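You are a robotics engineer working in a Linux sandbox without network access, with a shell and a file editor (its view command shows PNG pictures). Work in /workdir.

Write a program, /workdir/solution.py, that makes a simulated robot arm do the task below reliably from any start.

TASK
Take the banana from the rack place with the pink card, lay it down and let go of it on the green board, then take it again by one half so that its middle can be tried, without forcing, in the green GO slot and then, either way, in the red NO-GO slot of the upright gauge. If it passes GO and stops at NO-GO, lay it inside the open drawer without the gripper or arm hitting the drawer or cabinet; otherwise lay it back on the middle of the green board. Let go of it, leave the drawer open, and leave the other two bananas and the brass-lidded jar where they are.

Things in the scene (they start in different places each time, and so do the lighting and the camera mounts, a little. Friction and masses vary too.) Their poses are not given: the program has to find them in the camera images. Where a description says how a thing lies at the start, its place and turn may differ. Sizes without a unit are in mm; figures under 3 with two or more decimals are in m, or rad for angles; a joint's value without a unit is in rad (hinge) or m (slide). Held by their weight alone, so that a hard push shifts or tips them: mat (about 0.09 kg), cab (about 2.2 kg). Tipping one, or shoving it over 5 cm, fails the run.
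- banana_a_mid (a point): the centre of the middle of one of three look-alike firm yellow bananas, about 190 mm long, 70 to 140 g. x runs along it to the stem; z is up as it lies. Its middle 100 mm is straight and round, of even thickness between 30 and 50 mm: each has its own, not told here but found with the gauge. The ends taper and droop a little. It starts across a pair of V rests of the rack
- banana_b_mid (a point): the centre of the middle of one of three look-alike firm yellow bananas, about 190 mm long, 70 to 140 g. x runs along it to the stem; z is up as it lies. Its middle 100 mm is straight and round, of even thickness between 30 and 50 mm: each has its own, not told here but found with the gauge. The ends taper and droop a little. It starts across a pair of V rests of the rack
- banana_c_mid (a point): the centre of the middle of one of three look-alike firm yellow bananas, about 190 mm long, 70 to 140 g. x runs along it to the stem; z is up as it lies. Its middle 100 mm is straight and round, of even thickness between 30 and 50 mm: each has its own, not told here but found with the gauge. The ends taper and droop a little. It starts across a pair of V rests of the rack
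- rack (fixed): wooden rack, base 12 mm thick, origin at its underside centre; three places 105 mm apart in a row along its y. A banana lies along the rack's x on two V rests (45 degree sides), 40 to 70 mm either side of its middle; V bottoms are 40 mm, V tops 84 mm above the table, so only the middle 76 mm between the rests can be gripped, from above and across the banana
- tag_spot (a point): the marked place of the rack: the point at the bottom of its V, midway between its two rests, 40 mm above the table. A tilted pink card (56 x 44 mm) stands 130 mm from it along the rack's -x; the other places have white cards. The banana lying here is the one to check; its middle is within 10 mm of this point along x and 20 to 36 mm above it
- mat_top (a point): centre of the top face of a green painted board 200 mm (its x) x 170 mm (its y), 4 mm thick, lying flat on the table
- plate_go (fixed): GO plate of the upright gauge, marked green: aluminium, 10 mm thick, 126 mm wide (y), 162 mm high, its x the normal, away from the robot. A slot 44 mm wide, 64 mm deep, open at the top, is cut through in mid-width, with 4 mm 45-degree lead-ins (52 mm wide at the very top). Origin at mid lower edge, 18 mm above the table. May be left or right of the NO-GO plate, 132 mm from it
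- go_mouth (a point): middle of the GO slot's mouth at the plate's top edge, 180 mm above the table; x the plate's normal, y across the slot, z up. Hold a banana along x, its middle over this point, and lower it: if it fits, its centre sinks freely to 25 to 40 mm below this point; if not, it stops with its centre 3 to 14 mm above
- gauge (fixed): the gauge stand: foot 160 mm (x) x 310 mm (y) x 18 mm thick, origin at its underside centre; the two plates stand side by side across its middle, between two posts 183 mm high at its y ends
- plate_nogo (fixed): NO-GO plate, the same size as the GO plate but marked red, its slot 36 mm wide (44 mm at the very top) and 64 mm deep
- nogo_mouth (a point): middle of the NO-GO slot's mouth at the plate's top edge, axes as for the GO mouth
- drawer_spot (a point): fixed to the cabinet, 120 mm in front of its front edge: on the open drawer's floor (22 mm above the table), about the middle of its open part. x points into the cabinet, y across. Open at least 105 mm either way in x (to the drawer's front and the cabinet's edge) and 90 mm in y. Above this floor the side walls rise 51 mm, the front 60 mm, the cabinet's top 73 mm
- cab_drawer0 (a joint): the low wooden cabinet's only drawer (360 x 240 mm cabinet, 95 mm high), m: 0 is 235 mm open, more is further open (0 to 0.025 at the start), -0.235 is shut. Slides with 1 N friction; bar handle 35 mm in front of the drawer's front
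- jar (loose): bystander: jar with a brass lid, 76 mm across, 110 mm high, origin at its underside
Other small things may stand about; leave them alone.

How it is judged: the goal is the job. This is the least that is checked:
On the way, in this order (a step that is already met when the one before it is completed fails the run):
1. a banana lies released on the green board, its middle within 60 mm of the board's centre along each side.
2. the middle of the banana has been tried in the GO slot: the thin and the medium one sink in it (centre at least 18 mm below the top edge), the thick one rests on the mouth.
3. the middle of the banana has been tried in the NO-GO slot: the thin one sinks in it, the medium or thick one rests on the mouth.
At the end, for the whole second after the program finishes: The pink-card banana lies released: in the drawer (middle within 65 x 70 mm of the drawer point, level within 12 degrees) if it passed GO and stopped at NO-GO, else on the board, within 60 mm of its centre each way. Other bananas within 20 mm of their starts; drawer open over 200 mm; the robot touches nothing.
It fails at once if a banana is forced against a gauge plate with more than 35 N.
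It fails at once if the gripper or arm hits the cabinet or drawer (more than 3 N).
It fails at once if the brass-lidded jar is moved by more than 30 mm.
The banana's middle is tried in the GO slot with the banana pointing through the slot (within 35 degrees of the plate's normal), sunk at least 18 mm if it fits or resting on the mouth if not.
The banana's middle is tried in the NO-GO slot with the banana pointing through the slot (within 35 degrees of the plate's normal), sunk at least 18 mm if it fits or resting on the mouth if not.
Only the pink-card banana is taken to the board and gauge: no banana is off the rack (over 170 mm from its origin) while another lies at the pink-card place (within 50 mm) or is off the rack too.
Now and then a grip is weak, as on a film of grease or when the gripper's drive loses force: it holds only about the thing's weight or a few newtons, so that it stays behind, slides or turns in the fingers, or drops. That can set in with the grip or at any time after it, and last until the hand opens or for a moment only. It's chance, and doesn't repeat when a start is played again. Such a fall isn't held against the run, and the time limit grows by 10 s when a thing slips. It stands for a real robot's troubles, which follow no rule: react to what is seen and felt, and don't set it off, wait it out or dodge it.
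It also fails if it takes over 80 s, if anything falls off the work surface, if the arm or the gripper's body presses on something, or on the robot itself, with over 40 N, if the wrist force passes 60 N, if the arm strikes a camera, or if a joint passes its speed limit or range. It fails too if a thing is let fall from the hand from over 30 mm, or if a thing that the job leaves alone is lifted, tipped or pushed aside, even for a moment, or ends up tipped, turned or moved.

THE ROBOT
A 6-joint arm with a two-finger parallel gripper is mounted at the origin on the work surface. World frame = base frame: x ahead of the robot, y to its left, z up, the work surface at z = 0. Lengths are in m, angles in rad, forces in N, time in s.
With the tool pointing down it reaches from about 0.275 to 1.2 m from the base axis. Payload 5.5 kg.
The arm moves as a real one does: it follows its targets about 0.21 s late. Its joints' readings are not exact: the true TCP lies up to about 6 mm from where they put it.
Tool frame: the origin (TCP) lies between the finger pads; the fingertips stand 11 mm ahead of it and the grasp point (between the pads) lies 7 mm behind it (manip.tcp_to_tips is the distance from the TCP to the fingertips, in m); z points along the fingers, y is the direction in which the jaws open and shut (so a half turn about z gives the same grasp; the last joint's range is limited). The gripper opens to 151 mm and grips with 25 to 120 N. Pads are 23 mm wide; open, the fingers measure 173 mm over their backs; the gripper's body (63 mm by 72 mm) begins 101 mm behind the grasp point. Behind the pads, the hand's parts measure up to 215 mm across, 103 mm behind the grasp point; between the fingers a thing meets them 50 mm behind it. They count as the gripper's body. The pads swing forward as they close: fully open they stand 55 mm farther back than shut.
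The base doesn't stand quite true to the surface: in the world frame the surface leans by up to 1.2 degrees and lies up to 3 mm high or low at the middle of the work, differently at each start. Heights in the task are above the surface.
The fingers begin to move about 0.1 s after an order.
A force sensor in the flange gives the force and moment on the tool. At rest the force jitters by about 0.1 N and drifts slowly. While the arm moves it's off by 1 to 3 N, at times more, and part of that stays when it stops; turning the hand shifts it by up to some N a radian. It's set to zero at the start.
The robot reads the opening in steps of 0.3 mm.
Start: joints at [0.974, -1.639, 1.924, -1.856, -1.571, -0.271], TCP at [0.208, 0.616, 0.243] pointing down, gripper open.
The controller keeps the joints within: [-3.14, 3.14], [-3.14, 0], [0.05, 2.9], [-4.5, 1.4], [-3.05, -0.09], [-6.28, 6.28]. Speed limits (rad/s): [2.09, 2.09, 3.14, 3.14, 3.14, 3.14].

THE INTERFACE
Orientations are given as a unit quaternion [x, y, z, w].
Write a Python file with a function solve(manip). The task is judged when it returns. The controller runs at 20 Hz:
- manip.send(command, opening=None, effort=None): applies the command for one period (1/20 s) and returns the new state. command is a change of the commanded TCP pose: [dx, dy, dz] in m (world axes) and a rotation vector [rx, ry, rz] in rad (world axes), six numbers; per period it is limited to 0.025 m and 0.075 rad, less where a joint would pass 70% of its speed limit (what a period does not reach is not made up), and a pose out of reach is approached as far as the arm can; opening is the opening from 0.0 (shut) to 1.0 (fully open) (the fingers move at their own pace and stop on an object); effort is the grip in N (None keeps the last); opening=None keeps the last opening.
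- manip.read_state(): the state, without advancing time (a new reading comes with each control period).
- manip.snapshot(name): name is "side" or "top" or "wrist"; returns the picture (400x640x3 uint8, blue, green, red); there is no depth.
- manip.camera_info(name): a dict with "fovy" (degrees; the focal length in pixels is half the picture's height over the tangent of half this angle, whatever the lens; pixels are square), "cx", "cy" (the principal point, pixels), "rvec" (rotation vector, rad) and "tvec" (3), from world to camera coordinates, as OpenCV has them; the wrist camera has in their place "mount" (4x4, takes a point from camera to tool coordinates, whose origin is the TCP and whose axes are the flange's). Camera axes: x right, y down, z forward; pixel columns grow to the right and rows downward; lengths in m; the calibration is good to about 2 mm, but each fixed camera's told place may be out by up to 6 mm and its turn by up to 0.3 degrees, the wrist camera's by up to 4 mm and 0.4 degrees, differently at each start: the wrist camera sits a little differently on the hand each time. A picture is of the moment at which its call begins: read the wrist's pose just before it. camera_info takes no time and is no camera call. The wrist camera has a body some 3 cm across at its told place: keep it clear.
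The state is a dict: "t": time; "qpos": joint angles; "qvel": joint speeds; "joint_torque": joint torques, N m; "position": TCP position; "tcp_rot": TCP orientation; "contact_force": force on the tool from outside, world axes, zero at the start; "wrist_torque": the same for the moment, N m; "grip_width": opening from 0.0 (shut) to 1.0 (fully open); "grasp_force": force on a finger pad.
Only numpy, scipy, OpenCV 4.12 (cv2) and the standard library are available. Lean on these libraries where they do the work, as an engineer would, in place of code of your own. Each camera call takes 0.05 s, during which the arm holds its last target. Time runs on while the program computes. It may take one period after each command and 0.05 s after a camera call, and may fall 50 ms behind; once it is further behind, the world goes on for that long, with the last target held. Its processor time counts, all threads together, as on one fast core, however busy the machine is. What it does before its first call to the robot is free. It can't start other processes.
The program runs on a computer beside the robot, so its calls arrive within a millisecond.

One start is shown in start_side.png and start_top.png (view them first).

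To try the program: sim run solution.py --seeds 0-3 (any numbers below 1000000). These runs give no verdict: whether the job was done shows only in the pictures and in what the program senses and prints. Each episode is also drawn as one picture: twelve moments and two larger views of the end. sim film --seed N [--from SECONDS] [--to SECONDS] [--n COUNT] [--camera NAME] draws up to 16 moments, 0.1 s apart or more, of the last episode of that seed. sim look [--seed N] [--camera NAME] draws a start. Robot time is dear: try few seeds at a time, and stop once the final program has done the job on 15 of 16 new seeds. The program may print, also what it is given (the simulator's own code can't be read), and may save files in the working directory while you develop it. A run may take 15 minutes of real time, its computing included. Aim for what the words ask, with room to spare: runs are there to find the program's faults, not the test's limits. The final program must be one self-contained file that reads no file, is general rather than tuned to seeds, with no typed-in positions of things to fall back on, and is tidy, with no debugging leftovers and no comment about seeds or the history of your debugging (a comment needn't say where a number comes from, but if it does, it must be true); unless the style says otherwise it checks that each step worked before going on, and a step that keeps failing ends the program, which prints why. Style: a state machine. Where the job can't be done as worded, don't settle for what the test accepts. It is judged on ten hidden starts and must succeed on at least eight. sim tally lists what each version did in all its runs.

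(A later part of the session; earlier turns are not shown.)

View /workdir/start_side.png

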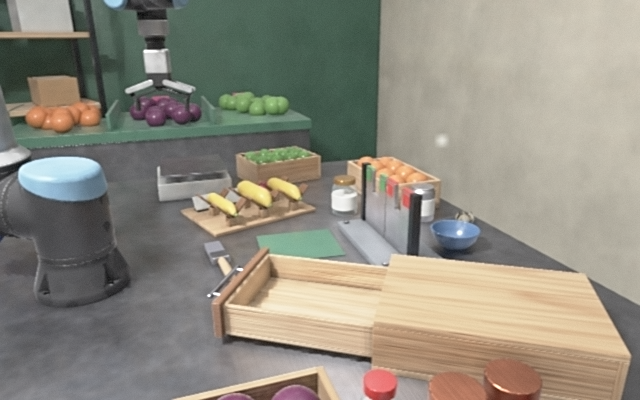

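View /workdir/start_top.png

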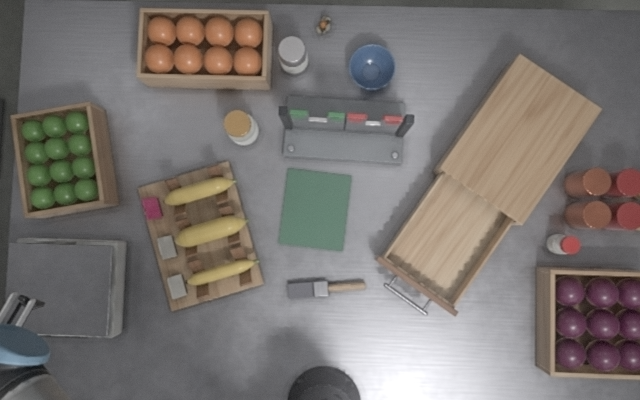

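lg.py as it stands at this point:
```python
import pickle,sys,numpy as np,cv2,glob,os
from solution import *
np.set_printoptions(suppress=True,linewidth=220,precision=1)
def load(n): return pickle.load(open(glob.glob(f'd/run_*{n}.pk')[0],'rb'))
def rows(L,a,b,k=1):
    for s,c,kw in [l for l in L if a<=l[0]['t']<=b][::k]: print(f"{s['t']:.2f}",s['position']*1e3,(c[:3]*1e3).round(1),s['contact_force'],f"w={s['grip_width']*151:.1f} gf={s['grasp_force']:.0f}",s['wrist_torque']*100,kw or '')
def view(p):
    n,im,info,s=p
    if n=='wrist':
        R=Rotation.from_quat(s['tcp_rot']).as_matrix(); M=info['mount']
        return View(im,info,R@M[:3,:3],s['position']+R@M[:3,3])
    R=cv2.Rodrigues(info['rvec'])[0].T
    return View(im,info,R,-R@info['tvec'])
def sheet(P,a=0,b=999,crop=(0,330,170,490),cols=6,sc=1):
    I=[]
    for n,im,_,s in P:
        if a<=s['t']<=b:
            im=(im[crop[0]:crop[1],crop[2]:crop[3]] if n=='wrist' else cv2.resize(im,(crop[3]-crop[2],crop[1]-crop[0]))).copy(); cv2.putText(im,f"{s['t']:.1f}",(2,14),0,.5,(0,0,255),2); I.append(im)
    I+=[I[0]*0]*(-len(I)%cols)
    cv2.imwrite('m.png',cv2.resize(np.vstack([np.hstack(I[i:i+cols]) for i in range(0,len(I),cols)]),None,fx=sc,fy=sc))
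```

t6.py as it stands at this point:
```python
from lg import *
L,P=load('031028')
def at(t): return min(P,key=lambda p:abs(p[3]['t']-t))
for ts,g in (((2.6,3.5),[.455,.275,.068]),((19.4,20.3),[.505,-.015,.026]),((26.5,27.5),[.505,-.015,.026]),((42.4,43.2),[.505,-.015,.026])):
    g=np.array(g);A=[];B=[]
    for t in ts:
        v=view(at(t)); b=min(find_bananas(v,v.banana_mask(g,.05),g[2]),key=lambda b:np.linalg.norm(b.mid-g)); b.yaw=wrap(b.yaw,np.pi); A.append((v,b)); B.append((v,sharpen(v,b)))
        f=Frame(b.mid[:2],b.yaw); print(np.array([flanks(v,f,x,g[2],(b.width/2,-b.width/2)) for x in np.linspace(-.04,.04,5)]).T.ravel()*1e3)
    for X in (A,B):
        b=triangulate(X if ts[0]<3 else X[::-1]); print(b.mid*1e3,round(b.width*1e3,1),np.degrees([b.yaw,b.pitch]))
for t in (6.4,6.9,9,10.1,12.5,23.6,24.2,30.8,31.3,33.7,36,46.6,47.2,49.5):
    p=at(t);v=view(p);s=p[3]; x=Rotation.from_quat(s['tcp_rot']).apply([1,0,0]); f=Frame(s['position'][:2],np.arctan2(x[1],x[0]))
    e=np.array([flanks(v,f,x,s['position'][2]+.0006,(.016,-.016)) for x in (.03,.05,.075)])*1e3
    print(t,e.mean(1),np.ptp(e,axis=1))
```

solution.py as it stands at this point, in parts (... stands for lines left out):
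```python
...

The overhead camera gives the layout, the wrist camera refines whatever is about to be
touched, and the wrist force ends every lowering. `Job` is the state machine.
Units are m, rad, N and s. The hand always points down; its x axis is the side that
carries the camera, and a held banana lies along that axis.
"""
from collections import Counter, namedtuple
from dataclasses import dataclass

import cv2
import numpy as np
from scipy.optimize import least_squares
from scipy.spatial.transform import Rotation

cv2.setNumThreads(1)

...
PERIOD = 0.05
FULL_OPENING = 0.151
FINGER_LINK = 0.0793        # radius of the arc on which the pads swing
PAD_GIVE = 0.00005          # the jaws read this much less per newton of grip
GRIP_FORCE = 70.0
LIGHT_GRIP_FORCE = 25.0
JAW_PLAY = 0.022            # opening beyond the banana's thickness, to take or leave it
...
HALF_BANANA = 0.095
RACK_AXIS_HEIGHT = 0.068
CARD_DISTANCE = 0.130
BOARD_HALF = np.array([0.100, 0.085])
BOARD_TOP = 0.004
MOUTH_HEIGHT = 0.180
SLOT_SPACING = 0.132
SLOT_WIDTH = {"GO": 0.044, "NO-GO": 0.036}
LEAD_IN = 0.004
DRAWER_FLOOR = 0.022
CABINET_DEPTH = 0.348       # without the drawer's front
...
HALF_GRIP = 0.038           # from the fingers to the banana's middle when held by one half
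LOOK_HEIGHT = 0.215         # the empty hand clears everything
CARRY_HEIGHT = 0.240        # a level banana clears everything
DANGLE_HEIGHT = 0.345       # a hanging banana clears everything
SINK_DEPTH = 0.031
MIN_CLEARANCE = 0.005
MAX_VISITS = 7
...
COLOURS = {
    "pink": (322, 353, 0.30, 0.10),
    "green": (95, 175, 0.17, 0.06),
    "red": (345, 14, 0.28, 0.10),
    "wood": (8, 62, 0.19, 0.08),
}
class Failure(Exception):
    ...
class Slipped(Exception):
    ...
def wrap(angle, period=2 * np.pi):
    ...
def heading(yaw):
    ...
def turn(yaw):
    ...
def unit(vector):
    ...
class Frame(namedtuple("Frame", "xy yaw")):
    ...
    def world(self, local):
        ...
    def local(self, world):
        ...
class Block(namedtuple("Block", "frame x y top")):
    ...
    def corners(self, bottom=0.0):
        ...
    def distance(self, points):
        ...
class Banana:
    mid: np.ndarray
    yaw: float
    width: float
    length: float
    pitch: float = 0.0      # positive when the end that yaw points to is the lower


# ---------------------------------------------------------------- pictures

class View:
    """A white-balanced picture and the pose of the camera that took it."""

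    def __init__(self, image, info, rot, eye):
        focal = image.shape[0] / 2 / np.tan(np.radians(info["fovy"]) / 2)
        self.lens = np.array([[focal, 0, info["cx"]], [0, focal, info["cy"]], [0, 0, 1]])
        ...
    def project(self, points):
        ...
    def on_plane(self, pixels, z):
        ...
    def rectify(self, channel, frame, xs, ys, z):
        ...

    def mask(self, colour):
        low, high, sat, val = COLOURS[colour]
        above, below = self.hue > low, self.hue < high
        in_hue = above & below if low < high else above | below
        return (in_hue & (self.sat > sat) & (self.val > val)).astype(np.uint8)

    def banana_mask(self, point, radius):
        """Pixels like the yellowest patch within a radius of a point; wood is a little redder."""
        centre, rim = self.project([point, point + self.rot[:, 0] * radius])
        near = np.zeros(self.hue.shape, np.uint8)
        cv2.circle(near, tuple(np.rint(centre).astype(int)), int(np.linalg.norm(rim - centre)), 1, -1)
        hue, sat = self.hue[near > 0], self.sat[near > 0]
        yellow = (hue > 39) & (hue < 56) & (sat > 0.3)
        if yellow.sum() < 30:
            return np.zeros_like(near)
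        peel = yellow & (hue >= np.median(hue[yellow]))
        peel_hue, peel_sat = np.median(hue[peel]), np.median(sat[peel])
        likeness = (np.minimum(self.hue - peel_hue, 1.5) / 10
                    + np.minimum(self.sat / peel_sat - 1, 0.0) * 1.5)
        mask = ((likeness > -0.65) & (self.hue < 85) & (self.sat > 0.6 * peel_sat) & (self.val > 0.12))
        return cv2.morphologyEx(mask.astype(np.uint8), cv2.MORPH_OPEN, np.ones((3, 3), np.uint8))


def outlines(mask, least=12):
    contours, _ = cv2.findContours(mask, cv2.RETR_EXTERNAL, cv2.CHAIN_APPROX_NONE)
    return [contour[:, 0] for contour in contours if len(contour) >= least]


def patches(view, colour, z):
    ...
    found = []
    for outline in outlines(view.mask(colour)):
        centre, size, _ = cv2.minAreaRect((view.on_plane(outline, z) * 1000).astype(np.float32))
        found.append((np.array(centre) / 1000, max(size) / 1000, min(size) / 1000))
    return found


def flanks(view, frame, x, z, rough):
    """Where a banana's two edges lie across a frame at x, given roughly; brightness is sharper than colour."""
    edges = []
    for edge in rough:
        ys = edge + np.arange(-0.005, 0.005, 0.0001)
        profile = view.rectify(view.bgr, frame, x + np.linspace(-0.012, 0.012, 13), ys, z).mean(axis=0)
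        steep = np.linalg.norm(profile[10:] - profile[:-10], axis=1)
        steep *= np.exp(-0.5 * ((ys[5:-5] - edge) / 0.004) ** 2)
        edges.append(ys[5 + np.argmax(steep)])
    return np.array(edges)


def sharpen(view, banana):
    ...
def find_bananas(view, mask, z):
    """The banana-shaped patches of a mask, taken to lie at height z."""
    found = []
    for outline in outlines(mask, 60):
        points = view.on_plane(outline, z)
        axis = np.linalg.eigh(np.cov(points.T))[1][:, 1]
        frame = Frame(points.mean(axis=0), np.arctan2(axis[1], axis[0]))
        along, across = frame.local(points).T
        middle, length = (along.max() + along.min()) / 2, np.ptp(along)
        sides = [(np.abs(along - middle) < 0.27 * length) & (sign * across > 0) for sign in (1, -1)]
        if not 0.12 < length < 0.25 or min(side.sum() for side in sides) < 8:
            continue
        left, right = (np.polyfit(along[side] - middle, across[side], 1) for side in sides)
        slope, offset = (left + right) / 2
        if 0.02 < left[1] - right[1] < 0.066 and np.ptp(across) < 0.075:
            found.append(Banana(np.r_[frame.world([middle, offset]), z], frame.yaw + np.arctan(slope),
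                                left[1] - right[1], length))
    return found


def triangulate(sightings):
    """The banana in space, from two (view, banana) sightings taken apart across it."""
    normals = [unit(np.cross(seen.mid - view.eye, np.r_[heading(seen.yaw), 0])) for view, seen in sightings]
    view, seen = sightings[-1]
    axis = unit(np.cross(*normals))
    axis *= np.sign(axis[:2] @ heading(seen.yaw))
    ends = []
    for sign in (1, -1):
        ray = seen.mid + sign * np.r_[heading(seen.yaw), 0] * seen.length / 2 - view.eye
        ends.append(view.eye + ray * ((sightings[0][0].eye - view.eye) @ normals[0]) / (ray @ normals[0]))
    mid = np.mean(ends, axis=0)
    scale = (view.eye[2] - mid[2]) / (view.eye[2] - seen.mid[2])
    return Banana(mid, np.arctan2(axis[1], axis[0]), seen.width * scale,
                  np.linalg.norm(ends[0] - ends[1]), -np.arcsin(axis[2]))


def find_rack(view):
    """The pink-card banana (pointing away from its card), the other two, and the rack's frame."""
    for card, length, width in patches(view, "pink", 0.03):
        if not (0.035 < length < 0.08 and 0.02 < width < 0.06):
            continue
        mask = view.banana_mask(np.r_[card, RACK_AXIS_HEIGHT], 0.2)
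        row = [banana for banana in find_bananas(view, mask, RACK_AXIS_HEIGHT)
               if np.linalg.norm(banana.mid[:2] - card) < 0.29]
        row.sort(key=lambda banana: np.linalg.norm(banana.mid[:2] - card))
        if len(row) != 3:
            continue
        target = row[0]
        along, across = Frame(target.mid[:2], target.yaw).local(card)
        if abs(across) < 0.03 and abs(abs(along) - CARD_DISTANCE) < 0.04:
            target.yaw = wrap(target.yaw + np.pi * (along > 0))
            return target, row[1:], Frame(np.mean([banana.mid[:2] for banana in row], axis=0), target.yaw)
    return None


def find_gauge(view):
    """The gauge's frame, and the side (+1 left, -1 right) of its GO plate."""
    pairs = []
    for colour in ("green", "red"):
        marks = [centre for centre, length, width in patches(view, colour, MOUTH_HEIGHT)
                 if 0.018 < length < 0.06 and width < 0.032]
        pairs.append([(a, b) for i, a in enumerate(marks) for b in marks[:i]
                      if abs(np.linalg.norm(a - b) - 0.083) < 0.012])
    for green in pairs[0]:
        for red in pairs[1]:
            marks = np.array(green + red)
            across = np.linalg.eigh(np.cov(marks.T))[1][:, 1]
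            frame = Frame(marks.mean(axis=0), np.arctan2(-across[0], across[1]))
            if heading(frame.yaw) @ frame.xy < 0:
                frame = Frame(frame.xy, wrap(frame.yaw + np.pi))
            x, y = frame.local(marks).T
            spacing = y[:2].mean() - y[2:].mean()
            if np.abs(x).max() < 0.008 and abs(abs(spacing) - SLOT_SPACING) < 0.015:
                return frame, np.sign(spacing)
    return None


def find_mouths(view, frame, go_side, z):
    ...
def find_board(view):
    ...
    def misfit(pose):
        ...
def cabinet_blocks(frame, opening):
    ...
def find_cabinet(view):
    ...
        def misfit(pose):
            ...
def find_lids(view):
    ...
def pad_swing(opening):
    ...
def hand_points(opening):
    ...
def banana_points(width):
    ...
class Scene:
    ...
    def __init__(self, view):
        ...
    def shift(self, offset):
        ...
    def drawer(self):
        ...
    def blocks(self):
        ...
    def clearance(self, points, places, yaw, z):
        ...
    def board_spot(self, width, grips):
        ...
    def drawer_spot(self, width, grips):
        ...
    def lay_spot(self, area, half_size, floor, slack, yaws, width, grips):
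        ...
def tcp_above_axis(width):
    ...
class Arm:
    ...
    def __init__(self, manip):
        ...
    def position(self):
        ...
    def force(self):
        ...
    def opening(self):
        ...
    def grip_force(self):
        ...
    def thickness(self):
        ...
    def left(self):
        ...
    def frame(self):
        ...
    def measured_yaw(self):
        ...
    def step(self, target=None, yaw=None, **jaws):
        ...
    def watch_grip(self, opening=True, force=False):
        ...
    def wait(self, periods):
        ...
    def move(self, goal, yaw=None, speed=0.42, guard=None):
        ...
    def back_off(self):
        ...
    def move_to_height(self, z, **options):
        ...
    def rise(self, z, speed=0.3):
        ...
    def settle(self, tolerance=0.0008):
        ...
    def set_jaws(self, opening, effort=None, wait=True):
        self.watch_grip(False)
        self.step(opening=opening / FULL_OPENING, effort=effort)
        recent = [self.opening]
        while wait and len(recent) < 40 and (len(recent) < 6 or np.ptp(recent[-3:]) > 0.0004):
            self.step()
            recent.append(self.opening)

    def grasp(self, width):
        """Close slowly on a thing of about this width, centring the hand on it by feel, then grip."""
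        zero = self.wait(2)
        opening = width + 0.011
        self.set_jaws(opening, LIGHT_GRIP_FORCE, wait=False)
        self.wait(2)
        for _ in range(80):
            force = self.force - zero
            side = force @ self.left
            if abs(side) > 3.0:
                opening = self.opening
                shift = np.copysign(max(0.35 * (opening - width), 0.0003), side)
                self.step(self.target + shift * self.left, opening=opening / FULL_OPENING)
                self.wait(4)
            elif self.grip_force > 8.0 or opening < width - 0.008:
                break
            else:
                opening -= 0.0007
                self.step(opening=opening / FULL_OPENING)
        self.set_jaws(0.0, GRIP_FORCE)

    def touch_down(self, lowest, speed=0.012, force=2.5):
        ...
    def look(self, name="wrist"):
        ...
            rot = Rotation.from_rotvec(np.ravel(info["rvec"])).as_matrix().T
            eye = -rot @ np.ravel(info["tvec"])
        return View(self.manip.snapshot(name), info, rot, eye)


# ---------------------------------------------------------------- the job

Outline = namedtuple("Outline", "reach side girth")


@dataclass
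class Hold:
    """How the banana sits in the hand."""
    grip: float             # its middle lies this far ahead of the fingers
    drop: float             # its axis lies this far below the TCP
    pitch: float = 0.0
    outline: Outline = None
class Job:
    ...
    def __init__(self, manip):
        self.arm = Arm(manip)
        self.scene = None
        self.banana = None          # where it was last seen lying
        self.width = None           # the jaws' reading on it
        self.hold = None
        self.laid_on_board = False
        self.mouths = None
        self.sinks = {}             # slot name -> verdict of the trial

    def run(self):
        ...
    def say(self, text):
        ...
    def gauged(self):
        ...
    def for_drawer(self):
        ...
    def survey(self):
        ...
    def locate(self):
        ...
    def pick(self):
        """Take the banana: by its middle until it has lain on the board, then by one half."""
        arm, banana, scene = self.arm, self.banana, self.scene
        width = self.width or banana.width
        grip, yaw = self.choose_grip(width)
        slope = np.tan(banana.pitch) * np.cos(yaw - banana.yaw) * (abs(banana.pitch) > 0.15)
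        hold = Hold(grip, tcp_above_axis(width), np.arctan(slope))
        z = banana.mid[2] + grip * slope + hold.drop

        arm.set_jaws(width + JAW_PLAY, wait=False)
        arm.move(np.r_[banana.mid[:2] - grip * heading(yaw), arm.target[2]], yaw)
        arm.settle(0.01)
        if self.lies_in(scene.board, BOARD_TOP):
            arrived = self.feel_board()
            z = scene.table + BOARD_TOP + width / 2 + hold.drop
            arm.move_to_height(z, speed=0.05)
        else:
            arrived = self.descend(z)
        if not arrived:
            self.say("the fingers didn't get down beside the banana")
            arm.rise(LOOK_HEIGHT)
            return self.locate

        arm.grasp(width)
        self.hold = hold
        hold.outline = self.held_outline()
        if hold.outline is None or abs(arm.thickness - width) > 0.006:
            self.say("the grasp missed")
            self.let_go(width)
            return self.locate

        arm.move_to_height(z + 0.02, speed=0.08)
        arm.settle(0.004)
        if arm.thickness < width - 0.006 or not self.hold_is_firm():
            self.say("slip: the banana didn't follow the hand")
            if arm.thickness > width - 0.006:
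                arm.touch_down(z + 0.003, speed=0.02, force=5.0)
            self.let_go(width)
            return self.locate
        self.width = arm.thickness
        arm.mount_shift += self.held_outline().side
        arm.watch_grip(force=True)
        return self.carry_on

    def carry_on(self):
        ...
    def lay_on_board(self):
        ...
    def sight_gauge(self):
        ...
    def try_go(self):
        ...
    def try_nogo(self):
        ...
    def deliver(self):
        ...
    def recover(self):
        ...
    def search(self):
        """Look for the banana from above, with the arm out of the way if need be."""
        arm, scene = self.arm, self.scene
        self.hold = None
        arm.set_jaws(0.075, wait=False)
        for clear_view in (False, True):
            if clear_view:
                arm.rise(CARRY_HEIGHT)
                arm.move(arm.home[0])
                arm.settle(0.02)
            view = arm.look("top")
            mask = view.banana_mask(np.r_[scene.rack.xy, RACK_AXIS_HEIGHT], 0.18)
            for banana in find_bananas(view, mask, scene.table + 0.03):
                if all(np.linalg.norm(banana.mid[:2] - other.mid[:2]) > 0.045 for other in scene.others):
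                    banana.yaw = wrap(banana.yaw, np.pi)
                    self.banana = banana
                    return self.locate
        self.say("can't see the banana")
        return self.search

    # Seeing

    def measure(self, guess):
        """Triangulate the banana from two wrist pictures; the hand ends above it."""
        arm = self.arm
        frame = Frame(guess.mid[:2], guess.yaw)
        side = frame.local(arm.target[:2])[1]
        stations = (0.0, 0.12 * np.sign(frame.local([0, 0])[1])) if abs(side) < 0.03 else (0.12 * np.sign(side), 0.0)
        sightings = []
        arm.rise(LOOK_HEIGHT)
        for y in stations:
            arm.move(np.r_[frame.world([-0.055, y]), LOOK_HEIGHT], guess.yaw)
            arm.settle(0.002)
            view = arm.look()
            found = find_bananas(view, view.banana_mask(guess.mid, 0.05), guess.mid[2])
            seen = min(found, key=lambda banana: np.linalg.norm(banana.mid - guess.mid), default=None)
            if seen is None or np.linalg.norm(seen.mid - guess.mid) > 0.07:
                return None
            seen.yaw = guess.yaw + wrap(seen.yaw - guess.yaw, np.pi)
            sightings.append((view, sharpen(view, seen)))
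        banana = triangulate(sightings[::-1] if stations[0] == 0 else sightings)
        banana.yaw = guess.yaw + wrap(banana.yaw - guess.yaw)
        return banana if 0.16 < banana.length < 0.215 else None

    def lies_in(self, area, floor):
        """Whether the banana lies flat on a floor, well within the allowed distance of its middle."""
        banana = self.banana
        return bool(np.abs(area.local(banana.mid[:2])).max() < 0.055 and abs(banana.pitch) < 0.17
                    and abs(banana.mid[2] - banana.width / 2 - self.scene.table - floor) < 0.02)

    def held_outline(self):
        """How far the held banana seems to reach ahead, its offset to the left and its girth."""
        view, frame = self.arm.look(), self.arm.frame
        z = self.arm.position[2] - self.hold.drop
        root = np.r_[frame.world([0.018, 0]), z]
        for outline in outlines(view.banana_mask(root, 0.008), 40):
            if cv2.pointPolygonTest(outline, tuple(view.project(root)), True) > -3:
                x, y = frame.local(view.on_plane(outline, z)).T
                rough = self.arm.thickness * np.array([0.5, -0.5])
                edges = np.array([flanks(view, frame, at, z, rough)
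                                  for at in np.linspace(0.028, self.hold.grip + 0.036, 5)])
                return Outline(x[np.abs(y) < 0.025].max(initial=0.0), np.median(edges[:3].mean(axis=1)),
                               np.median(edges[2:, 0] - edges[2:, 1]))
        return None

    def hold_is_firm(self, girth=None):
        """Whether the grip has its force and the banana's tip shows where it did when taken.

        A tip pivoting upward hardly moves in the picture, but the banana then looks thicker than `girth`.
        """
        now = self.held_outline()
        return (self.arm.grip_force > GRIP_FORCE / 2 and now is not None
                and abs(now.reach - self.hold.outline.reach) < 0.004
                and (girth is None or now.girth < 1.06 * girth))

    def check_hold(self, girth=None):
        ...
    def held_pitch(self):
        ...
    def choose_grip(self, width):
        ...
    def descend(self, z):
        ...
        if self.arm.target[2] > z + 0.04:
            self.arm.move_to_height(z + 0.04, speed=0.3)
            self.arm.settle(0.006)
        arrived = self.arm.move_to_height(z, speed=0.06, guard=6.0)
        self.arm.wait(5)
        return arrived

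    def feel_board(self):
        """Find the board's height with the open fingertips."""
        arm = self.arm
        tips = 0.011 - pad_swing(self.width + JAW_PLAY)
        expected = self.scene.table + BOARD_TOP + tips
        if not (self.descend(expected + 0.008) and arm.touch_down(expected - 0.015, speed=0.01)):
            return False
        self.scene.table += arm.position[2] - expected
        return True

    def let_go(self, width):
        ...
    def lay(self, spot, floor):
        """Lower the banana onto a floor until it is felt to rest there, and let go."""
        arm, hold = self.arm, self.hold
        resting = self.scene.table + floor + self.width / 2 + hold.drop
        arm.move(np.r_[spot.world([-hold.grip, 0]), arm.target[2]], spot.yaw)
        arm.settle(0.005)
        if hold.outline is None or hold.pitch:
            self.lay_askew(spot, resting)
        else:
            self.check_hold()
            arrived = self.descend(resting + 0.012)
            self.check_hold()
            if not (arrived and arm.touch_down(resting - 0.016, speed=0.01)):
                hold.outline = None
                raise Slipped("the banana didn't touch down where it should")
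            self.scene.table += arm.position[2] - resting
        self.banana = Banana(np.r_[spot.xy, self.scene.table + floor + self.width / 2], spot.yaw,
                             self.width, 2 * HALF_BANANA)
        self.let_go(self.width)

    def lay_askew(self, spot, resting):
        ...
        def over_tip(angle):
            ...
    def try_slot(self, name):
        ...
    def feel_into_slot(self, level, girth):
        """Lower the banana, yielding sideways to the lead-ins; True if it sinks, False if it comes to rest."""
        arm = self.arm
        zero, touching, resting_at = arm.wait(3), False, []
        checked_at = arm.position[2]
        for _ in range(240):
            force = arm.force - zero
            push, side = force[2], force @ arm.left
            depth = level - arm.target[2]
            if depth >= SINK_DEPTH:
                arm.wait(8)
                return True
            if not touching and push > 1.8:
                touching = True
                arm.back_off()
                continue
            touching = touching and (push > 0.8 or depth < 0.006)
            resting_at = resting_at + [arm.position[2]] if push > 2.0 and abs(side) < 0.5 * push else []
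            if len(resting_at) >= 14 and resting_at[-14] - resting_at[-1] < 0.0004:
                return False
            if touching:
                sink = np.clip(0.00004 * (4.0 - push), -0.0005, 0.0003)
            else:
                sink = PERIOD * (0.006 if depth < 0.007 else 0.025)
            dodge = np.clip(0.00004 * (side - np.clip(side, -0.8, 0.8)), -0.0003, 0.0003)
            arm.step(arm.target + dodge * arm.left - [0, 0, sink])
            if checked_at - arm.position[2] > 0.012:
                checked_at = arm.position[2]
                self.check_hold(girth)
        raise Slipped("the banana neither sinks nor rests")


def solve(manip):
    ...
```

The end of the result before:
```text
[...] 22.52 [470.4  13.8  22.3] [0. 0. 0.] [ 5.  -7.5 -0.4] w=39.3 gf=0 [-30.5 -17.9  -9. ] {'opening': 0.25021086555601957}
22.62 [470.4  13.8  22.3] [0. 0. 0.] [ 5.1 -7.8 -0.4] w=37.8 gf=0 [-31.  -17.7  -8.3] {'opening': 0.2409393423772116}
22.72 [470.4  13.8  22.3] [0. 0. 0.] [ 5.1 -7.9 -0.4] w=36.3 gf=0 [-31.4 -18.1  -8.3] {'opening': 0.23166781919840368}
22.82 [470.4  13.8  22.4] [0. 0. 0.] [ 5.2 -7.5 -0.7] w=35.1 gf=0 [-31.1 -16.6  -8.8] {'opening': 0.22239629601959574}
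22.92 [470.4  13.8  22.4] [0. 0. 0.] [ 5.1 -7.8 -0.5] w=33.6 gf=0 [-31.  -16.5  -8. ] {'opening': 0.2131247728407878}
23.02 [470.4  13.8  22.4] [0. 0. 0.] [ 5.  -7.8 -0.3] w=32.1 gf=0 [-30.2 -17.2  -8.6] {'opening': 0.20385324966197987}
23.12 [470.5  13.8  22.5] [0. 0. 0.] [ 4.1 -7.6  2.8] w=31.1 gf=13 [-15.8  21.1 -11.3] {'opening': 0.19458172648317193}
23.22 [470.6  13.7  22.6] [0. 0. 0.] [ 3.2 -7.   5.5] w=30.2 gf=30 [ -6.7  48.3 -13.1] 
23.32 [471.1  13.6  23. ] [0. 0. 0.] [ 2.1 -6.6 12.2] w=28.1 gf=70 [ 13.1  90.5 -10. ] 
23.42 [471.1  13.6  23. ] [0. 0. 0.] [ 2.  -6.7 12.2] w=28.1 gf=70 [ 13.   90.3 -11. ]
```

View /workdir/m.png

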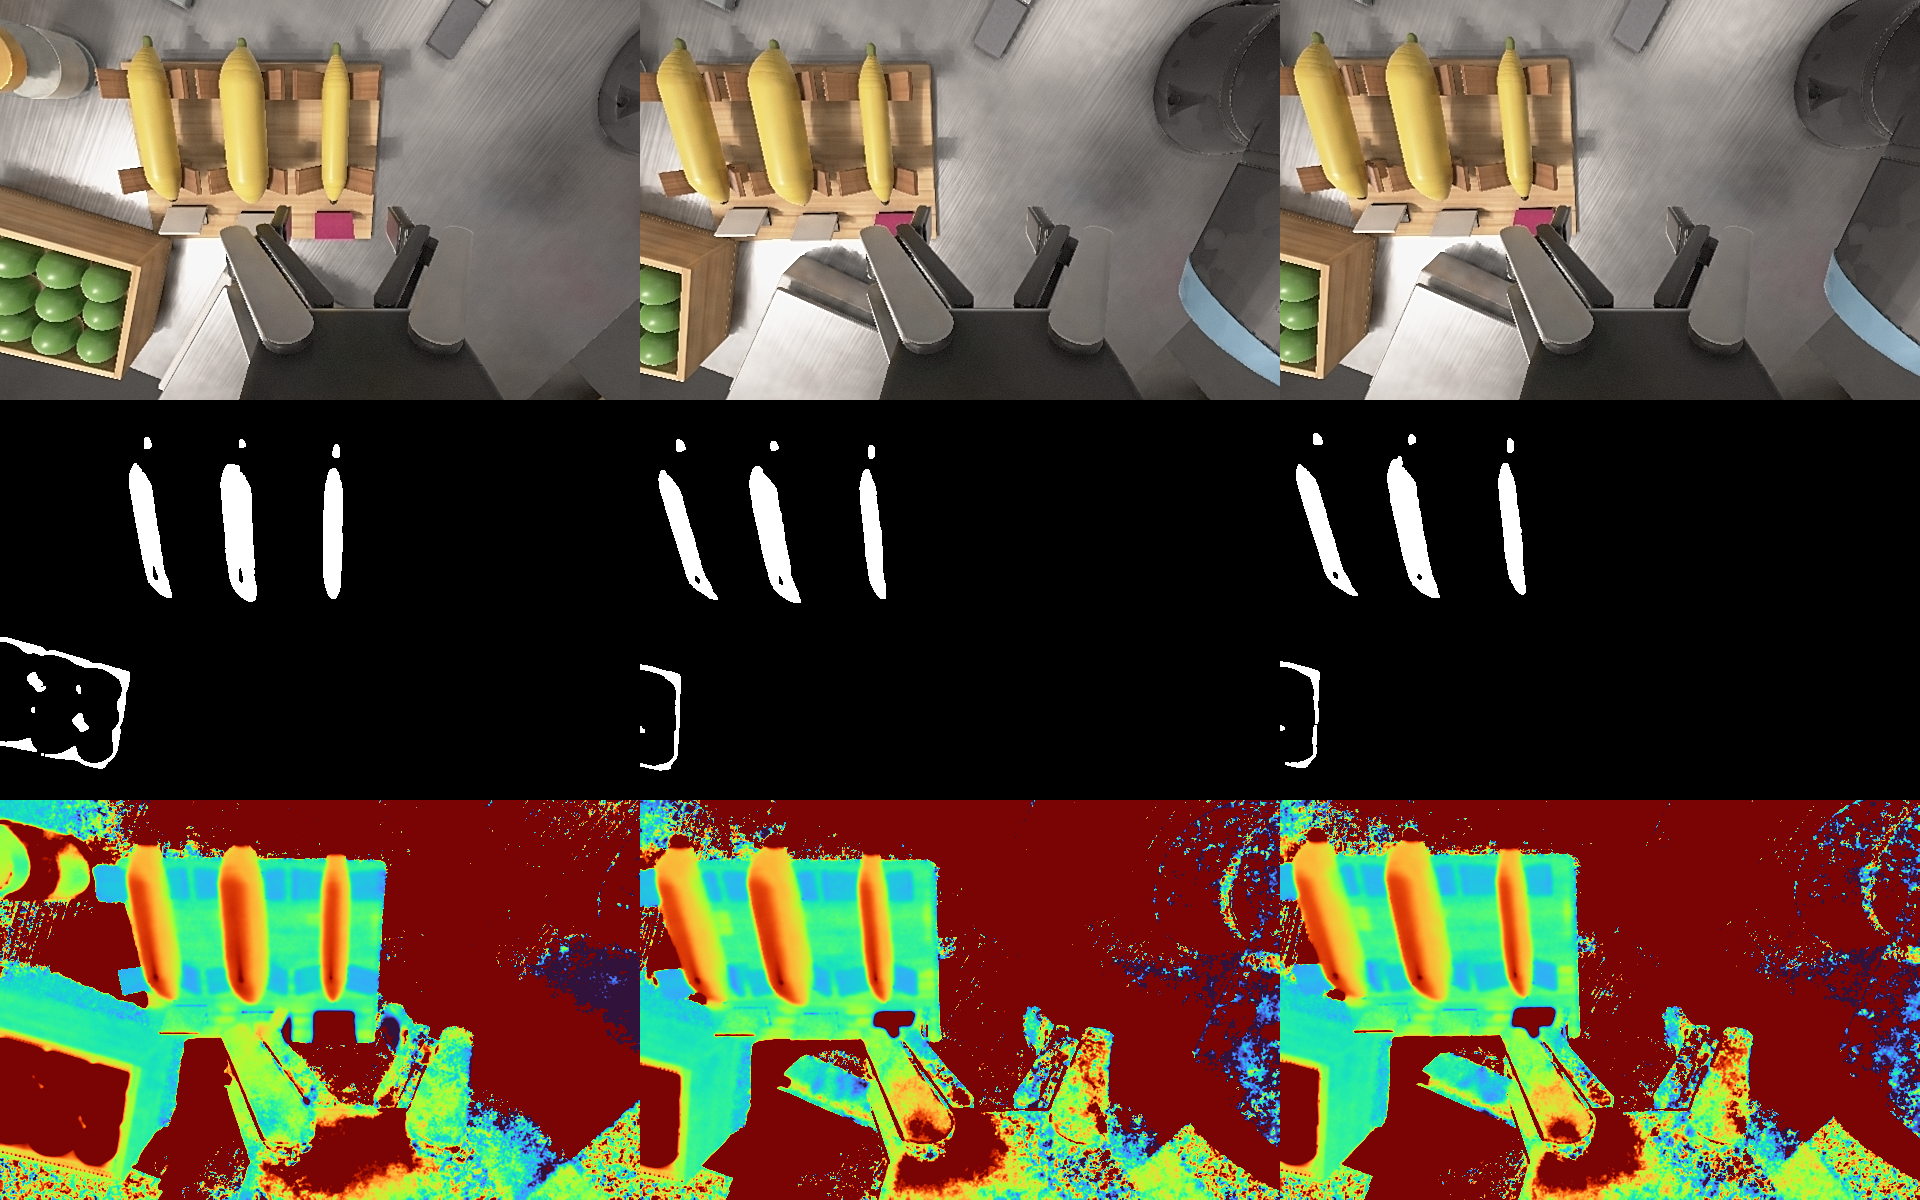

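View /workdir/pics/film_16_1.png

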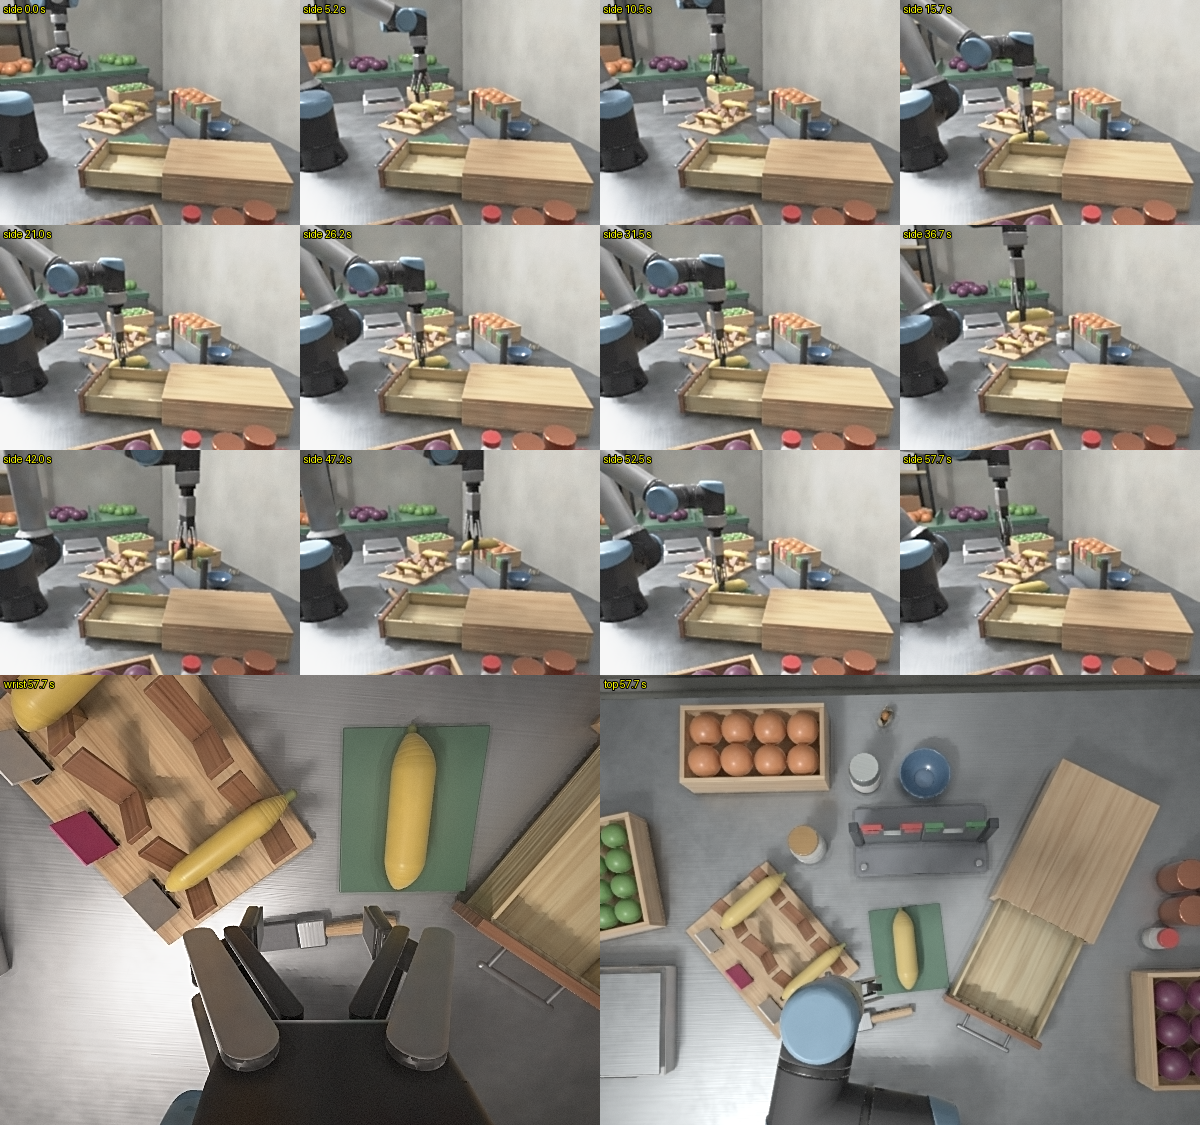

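```bash
cd /workdir; cat > ed.py <<'E'
s=open('solution.py').read()
def rep(a,b,n=1):
    global s
    assert s.count(a)==n,(a,s.count(a)); s=s.replace(a,b)
def between(a,b,new):
    global s
    i=s.index(a);j=s.index(b,i); s=s[:i]+new+s[j:]
def save(): open('solution.py','w').write(s)
E
python3 - <<'E'
from ed import *
between("    def banana_mask(","def outlines",'''    def banana_masks(self, point, radius):
        """Ever stricter masks of the yellow found within a radius of a point; wood is only a little redder."""
        centre, rim = self.project([point, point + self.rot[:, 0] * radius])
        near = np.zeros(self.hue.shape, np.uint8)
        cv2.circle(near, tuple(np.rint(centre).astype(int)), int(np.linalg.norm(rim - centre)), 1, -1)
        hue, sat = self.hue[near > 0], self.sat[near > 0]
        yellow = (hue > 39) & (hue < 60) & (sat > 0.28)
        if yellow.sum() < 30:
            return
        peel_sat = min(np.median(sat[yellow & (hue >= np.median(hue[yellow]))]), 0.55)
        likeness = self.hue + 15 * np.minimum(self.sat / peel_sat - 1, 0)
        likeness *= (self.hue < 85) & (self.sat > 0.6 * peel_sat) & (self.val > 0.12)
        for least in np.arange(35.0, 47.0, 1.5):
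            yield cv2.morphologyEx((likeness > least).astype(np.uint8), cv2.MORPH_OPEN, np.ones((3, 3), np.uint8))


''')
rep('''def flanks(''','''def second_of(findings):
    """The second finding that isn't None, else the first: one step clear of where wood still showed."""
    first_two = list(islice((finding for finding in findings if finding is not None), 2))
    return first_two[-1] if first_two else None


def flanks(''')
rep("from dataclasses import dataclass\n","from dataclasses import dataclass\nfrom itertools import islice\n")
rep("        if 0.02 < left[1] - right[1] < 0.066 and np.ptp(across) < 0.075:","        width = left[1] - right[1]\n        if 0.02 < width < 0.066 and np.ptp(across) < width + 0.012:")
rep('''frame.yaw + np.arctan(slope),
                                left[1] - right[1], length))''','''frame.yaw + np.arctan(slope), width, length))''')
between("def find_rack(","def find_gauge",'''def find_banana_near(view, guess):
    """The banana nearest to a guess and pointing its way, with sharp edges."""
    def nearest(mask):
        seen = min(find_bananas(view, mask, guess.mid[2]), default=None,
                   key=lambda banana: np.linalg.norm(banana.mid - guess.mid))
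        return seen if seen and np.linalg.norm(seen.mid - guess.mid) < 0.07 else None

    seen = second_of(map(nearest, view.banana_masks(guess.mid, 0.05)))
    if seen is None:
        return None
    seen.yaw = guess.yaw + wrap(seen.yaw - guess.yaw, np.pi)
    return sharpen(view, seen)


def find_rack(view):
    """The pink-card banana (pointing away from its card), the other two, and the rack's frame."""
    def row_at(card, mask):
        row = [banana for banana in find_bananas(view, mask, RACK_AXIS_HEIGHT)
               if np.linalg.norm(banana.mid[:2] - card) < 0.29]
        row.sort(key=lambda banana: np.linalg.norm(banana.mid[:2] - card))
        if len(row) != 3:
            return None
        target = row[0]
        along, across = Frame(target.mid[:2], target.yaw).local(card)
        if abs(across) > 0.03 or abs(abs(along) - CARD_DISTANCE) > 0.04:
            return None
        target.yaw = wrap(target.yaw + np.pi * (along > 0))
        return target, row[1:], Frame(np.mean([banana.mid[:2] for banana in row], axis=0), target.yaw)

    for card, length, width in patches(view, "pink", 0.03):
        if 0.035 < length < 0.08 and 0.02 < width < 0.06:
            rack = second_of(row_at(card, mask) for mask in view.banana_masks(np.r_[card, RACK_AXIS_HEIGHT], 0.2))
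            if rack:
                return rack
    return None


''')
between("            view = arm.look(\"top\")\n            mask","        self.say(\"can't see",'''            view = arm.look("top")
            masks = view.banana_masks(np.r_[scene.rack.xy, RACK_AXIS_HEIGHT], 0.18)
            banana = second_of(stray(find_bananas(view, mask, scene.table + 0.03)) for mask in masks)
            if banana:
                banana.yaw = wrap(banana.yaw, np.pi)
                self.banana = banana
                return self.locate
''')
rep('''        self.hold = None
        arm.set_jaws(0.075, wait=False)
''','''
        def stray(bananas):
            return next((banana for banana in bananas
                         if all(np.linalg.norm(banana.mid[:2] - other.mid[:2]) > 0.045 for other in scene.others)),
                        None)

        arm.set_jaws(0.075, wait=False)
''')
between("    def measure(","    def lies_in",'''    def measure(self, guess):
        """Triangulate the banana from two wrist pictures, one from above it and one from beside that."""
        arm = self.arm
        above = Frame(guess.mid[:2] - 0.055 * heading(guess.yaw), guess.yaw)
        beside = max(above.world([(0, 0.12), (0, -0.12)]), key=np.linalg.norm)
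        stations = {"beside": beside, "above": above.xy}
        sightings = {}
        arm.rise(LOOK_HEIGHT)
        for name in sorted(stations, key=lambda name: np.linalg.norm(stations[name] - arm.target[:2])):
            arm.move(np.r_[stations[name], LOOK_HEIGHT], guess.yaw)
            arm.settle(0.003)
            view = arm.look()
            seen = find_banana_near(view, guess)
            if seen is None:
                return None
            sightings[name] = (view, seen)
        banana = triangulate(sightings["beside"], sightings["above"])
        return banana if 0.155 < banana.length < 0.215 else None

''')
between("def triangulate(","def find_banana_near",'''def triangulate(first, second):
    """The banana in space, from two (view, banana) sightings taken apart across it."""
    normals = [unit(np.cross(seen.mid - view.eye, np.r_[heading(seen.yaw), 0])) for view, seen in (first, second)]
    view, seen = second
    rays = [seen.mid + sign * np.r_[heading(seen.yaw), 0] * seen.length / 2 - view.eye for sign in (1, -1)]
    head, tail = (view.eye + ray * ((first[0].eye - view.eye) @ normals[0]) / (ray @ normals[0]) for ray in rays)
    mid, (x, y, z) = (head + tail) / 2, unit(head - tail)
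    scale = (view.eye[2] - mid[2]) / (view.eye[2] - seen.mid[2])
    return Banana(mid, np.arctan2(y, x), seen.width * scale, np.linalg.norm(head - tail), -np.arcsin(z))


''')
between("    def held_outline(self):","    def hold_is_firm",'''    def held_outline(self):
        view, frame = self.arm.look(), self.arm.frame
        return find_held(view, frame, self.arm.position[2] - self.hold.drop, self.arm.thickness, self.hold.grip)

''')
rep('Outline = namedtuple("Outline", "reach side girth")\n\n\n','')
rep('''# ---------------------------------------------------------------- pictures
''','''# How far a held banana seems to reach ahead of the fingers, its offset to their left, and its thickness
Outline = namedtuple("Outline", "reach side girth")


# ---------------------------------------------------------------- pictures
''')
rep('''def find_rack(''','''def find_held(view, hand, z, width, grip):
    """The outline of the banana in the hand, taken to lie level at height z."""
    root = np.r_[hand.world([0.018, 0]), z]
    xs, ys = np.arange(0.018, 0.165, 0.0007), np.linspace(-1, 1, 81) * (width / 2 + 0.009)
    options = []
    for mask in view.banana_masks(root, 0.008):
        labels = cv2.connectedComponents(view.rectify(mask, hand, xs, ys, z))[1]
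        seed = labels[0, 30:51].max()
        if seed:
            peel = labels == seed
            spill = peel[:, [0, -1]].mean()
            options.append((spill, xs[np.flatnonzero(peel.any(axis=1))[-1]]))
    if not options:
        return None
    least = min(spill for spill, _ in options)
    reach = second_of(reach for spill, reach in options if spill <= least + 0.005)
    edges = np.array([flanks(view, hand, x, z, (width / 2, -width / 2)) for x in np.linspace(0.028, grip + 0.036, 5)])
    return Outline(reach, np.median(edges[:3].mean(axis=1)), np.median(edges[2:, 0] - edges[2:, 1]))


def find_rack(''')
# time trims
rep("sink = PERIOD * (0.006 if depth < 0.007 else 0.025)","sink = PERIOD * (0.009 if depth < 0.007 else 0.03)")
rep('''        self.laid_on_board = False
''','''        self.laid_on_board = False
        self.board_felt = False     # whether the table's height comes from the fingertips
''')
rep('''        if self.lies_in(scene.board, BOARD_TOP):
            arrived = self.feel_board()
            z = scene.table + BOARD_TOP + width / 2 + hold.drop
            arm.move_to_height(z, speed=0.05)
        else:
            arrived = self.descend(z)
        if not arrived:
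''','''        if self.lies_in(scene.board, BOARD_TOP):
            self.board_felt = self.board_felt or self.feel_board(width)
            z = scene.table + BOARD_TOP + width / 2 + hold.drop
        if not self.descend(z):
''')
rep("def feel_board(self):","def feel_board(self, width):")
rep("pad_swing(self.width + JAW_PLAY)","pad_swing(width + JAW_PLAY)")
rep('''        self.scene.table += arm.position[2] - expected
''','''        self.scene.table += arm.position[2] - expected
        arm.rise(arm.target[2] + 0.003)
        arm.wait(3)
''')
rep('''        arm.grasp(width)
        self.hold = hold
''','''        arm.grasp(width, 0.011 if self.width is None else 0.005)
        if arm.opening > 0.012 and arm.grip_force < GRIP_FORCE / 2:
            self.say("the grip has no force: opening and closing again")
            arm.set_jaws(width + JAW_PLAY)
            arm.grasp(width, 0.005)
        self.hold = hold
''')
rep("def grasp(self, width):","def grasp(self, width, doubt):")
rep("opening = width + 0.011","opening = width + doubt")
rep('''            arrived = self.descend(resting + 0.012)
''','''            known = self.board_felt and floor == BOARD_TOP
            arrived = self.descend(resting + (0.006 if known else 0.012))
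''')
rep('''            self.scene.table += arm.position[2] - resting
''','''            if not self.board_felt:
                self.scene.table += arm.position[2] - resting
''')
save()
E
cat > t6.py <<'E'
from lg import *
import time
for n in ('031028','274369','304474','221444'):
    L,P=load(n); sc=Scene(view(P[0])); g=sc.target; print(n,g.mid*1e3,g.length)
    for p in P[1:3]:
        b=find_banana_near(view(p),g); print(b.mid*1e3,round(b.width*1e3,1),round(b.length*1e3))
    o=[]
    for p in P:
        s=p[3]
        if p[0]=='wrist' and s['grasp_force']>1:
            x=Rotation.from_quat(s['tcp_rot']).apply([1,0,0]); f=Frame(s['position'][:2],np.arctan2(x[1],x[0]))
            t=time.process_time(); r=find_held(view(p),f,s['position'][2],s['grip_width']*.151+5e-5*s['grasp_force'],0 if s['t']<15 else .038); t=time.process_time()-t
            o.append(round(r.reach*1e3,1))
    print(*o,t)
E
python3 t6.py; python3 t5.py
```

```text
031028 [454.8 274.9  68. ] 0.17399776968051697
[454.8 275.9  68. ] 33.3 182
[454.6 276.2  68. ] 31.1 183
92.2 92.2 92.9 92.9 92.9 132.8 127.9 132.1 132.1 132.1 132.1 132.1 132.1 132.1 132.1 132.1 132.1 132.1 132.1 0.028045751000000063
274369 [454.8 274.9  68. ] 0.17399776968051697
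[454.8 276.   68. ] 33.1 182
[454.6 276.2  68. ] 31.2 183
92.9 92.9 92.9 93.6 93.6 93.6 132.1 132.1 132.1 132.1 132.1 132.1 132.1 132.1 132.1 132.1 132.1 132.1 132.1 132.1 132.1 132.1 132.1 0.029851519999999798
304474 [460.6 279.9  68. ] 0.180927079157771
[471.1 277.1  68. ] 49.0 181
[473.9 279.1  68. ] 51.4 184
91.5 91.5 90.8 94.3 95.0 132.1 128.6 132.1 132.1 132.1 132.8 132.8 131.4 131.4 132.1 132.1 132.1 132.8 132.1 132.1 0.02134663800000025
221444 [373.4 282.8  68. ] 0.18005839538132623
[370.9 284.7  68. ] 31.6 182
[370.7 284.4  68. ] 32.9 183
0.02134663800000025
0 0.1 0.02 -1.0 0.238 1 (array([0., 0.]), np.float64(0.0)) [0. 0.] 0.0
1 0.11 0.04 -1.0 0.25 1 (array([-30.,  30.]), np.float64(-30.0)) [0. 0.] 0.0
2 0.12 0.03 -1.0 0.246 1 (array([0., 0.]), np.float64(0.0)) [0. 0.] 0.0
3 0.1 0.03 -1.0 0.233 1 (array([0., 0.]), np.float64(0.0)) [ 0. -4.] -20.0
4 0.11 0.04 1.0 0.265 1 (array([15., 30.]), np.float64(-30.0)) [0. 0.] 0.0
5 0.11 0.04 -1.0 0.238 1 (array([0., 0.]), np.float64(0.0)) [0. 0.] 0.0
6 0.11 0.03 -1.0 0.239 1 (array([0., 0.]), np.float64(0.0)) [0. 0.] 0.0
there is no room to lay the banana down without hitting something
7 0.1 0.03 -1.0 0.247 1 None [0. 0.] 0.0
8 0.1 0.03 1.0 0.249 1 (array([15., 45.]), np.float64(0.0)) [0. 0.] 0.0
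9 0.1 0.02 -1.0 0.247 1 (array([-15.,  30.]), np.float64(0.0)) [0. 0.] 0.0
```

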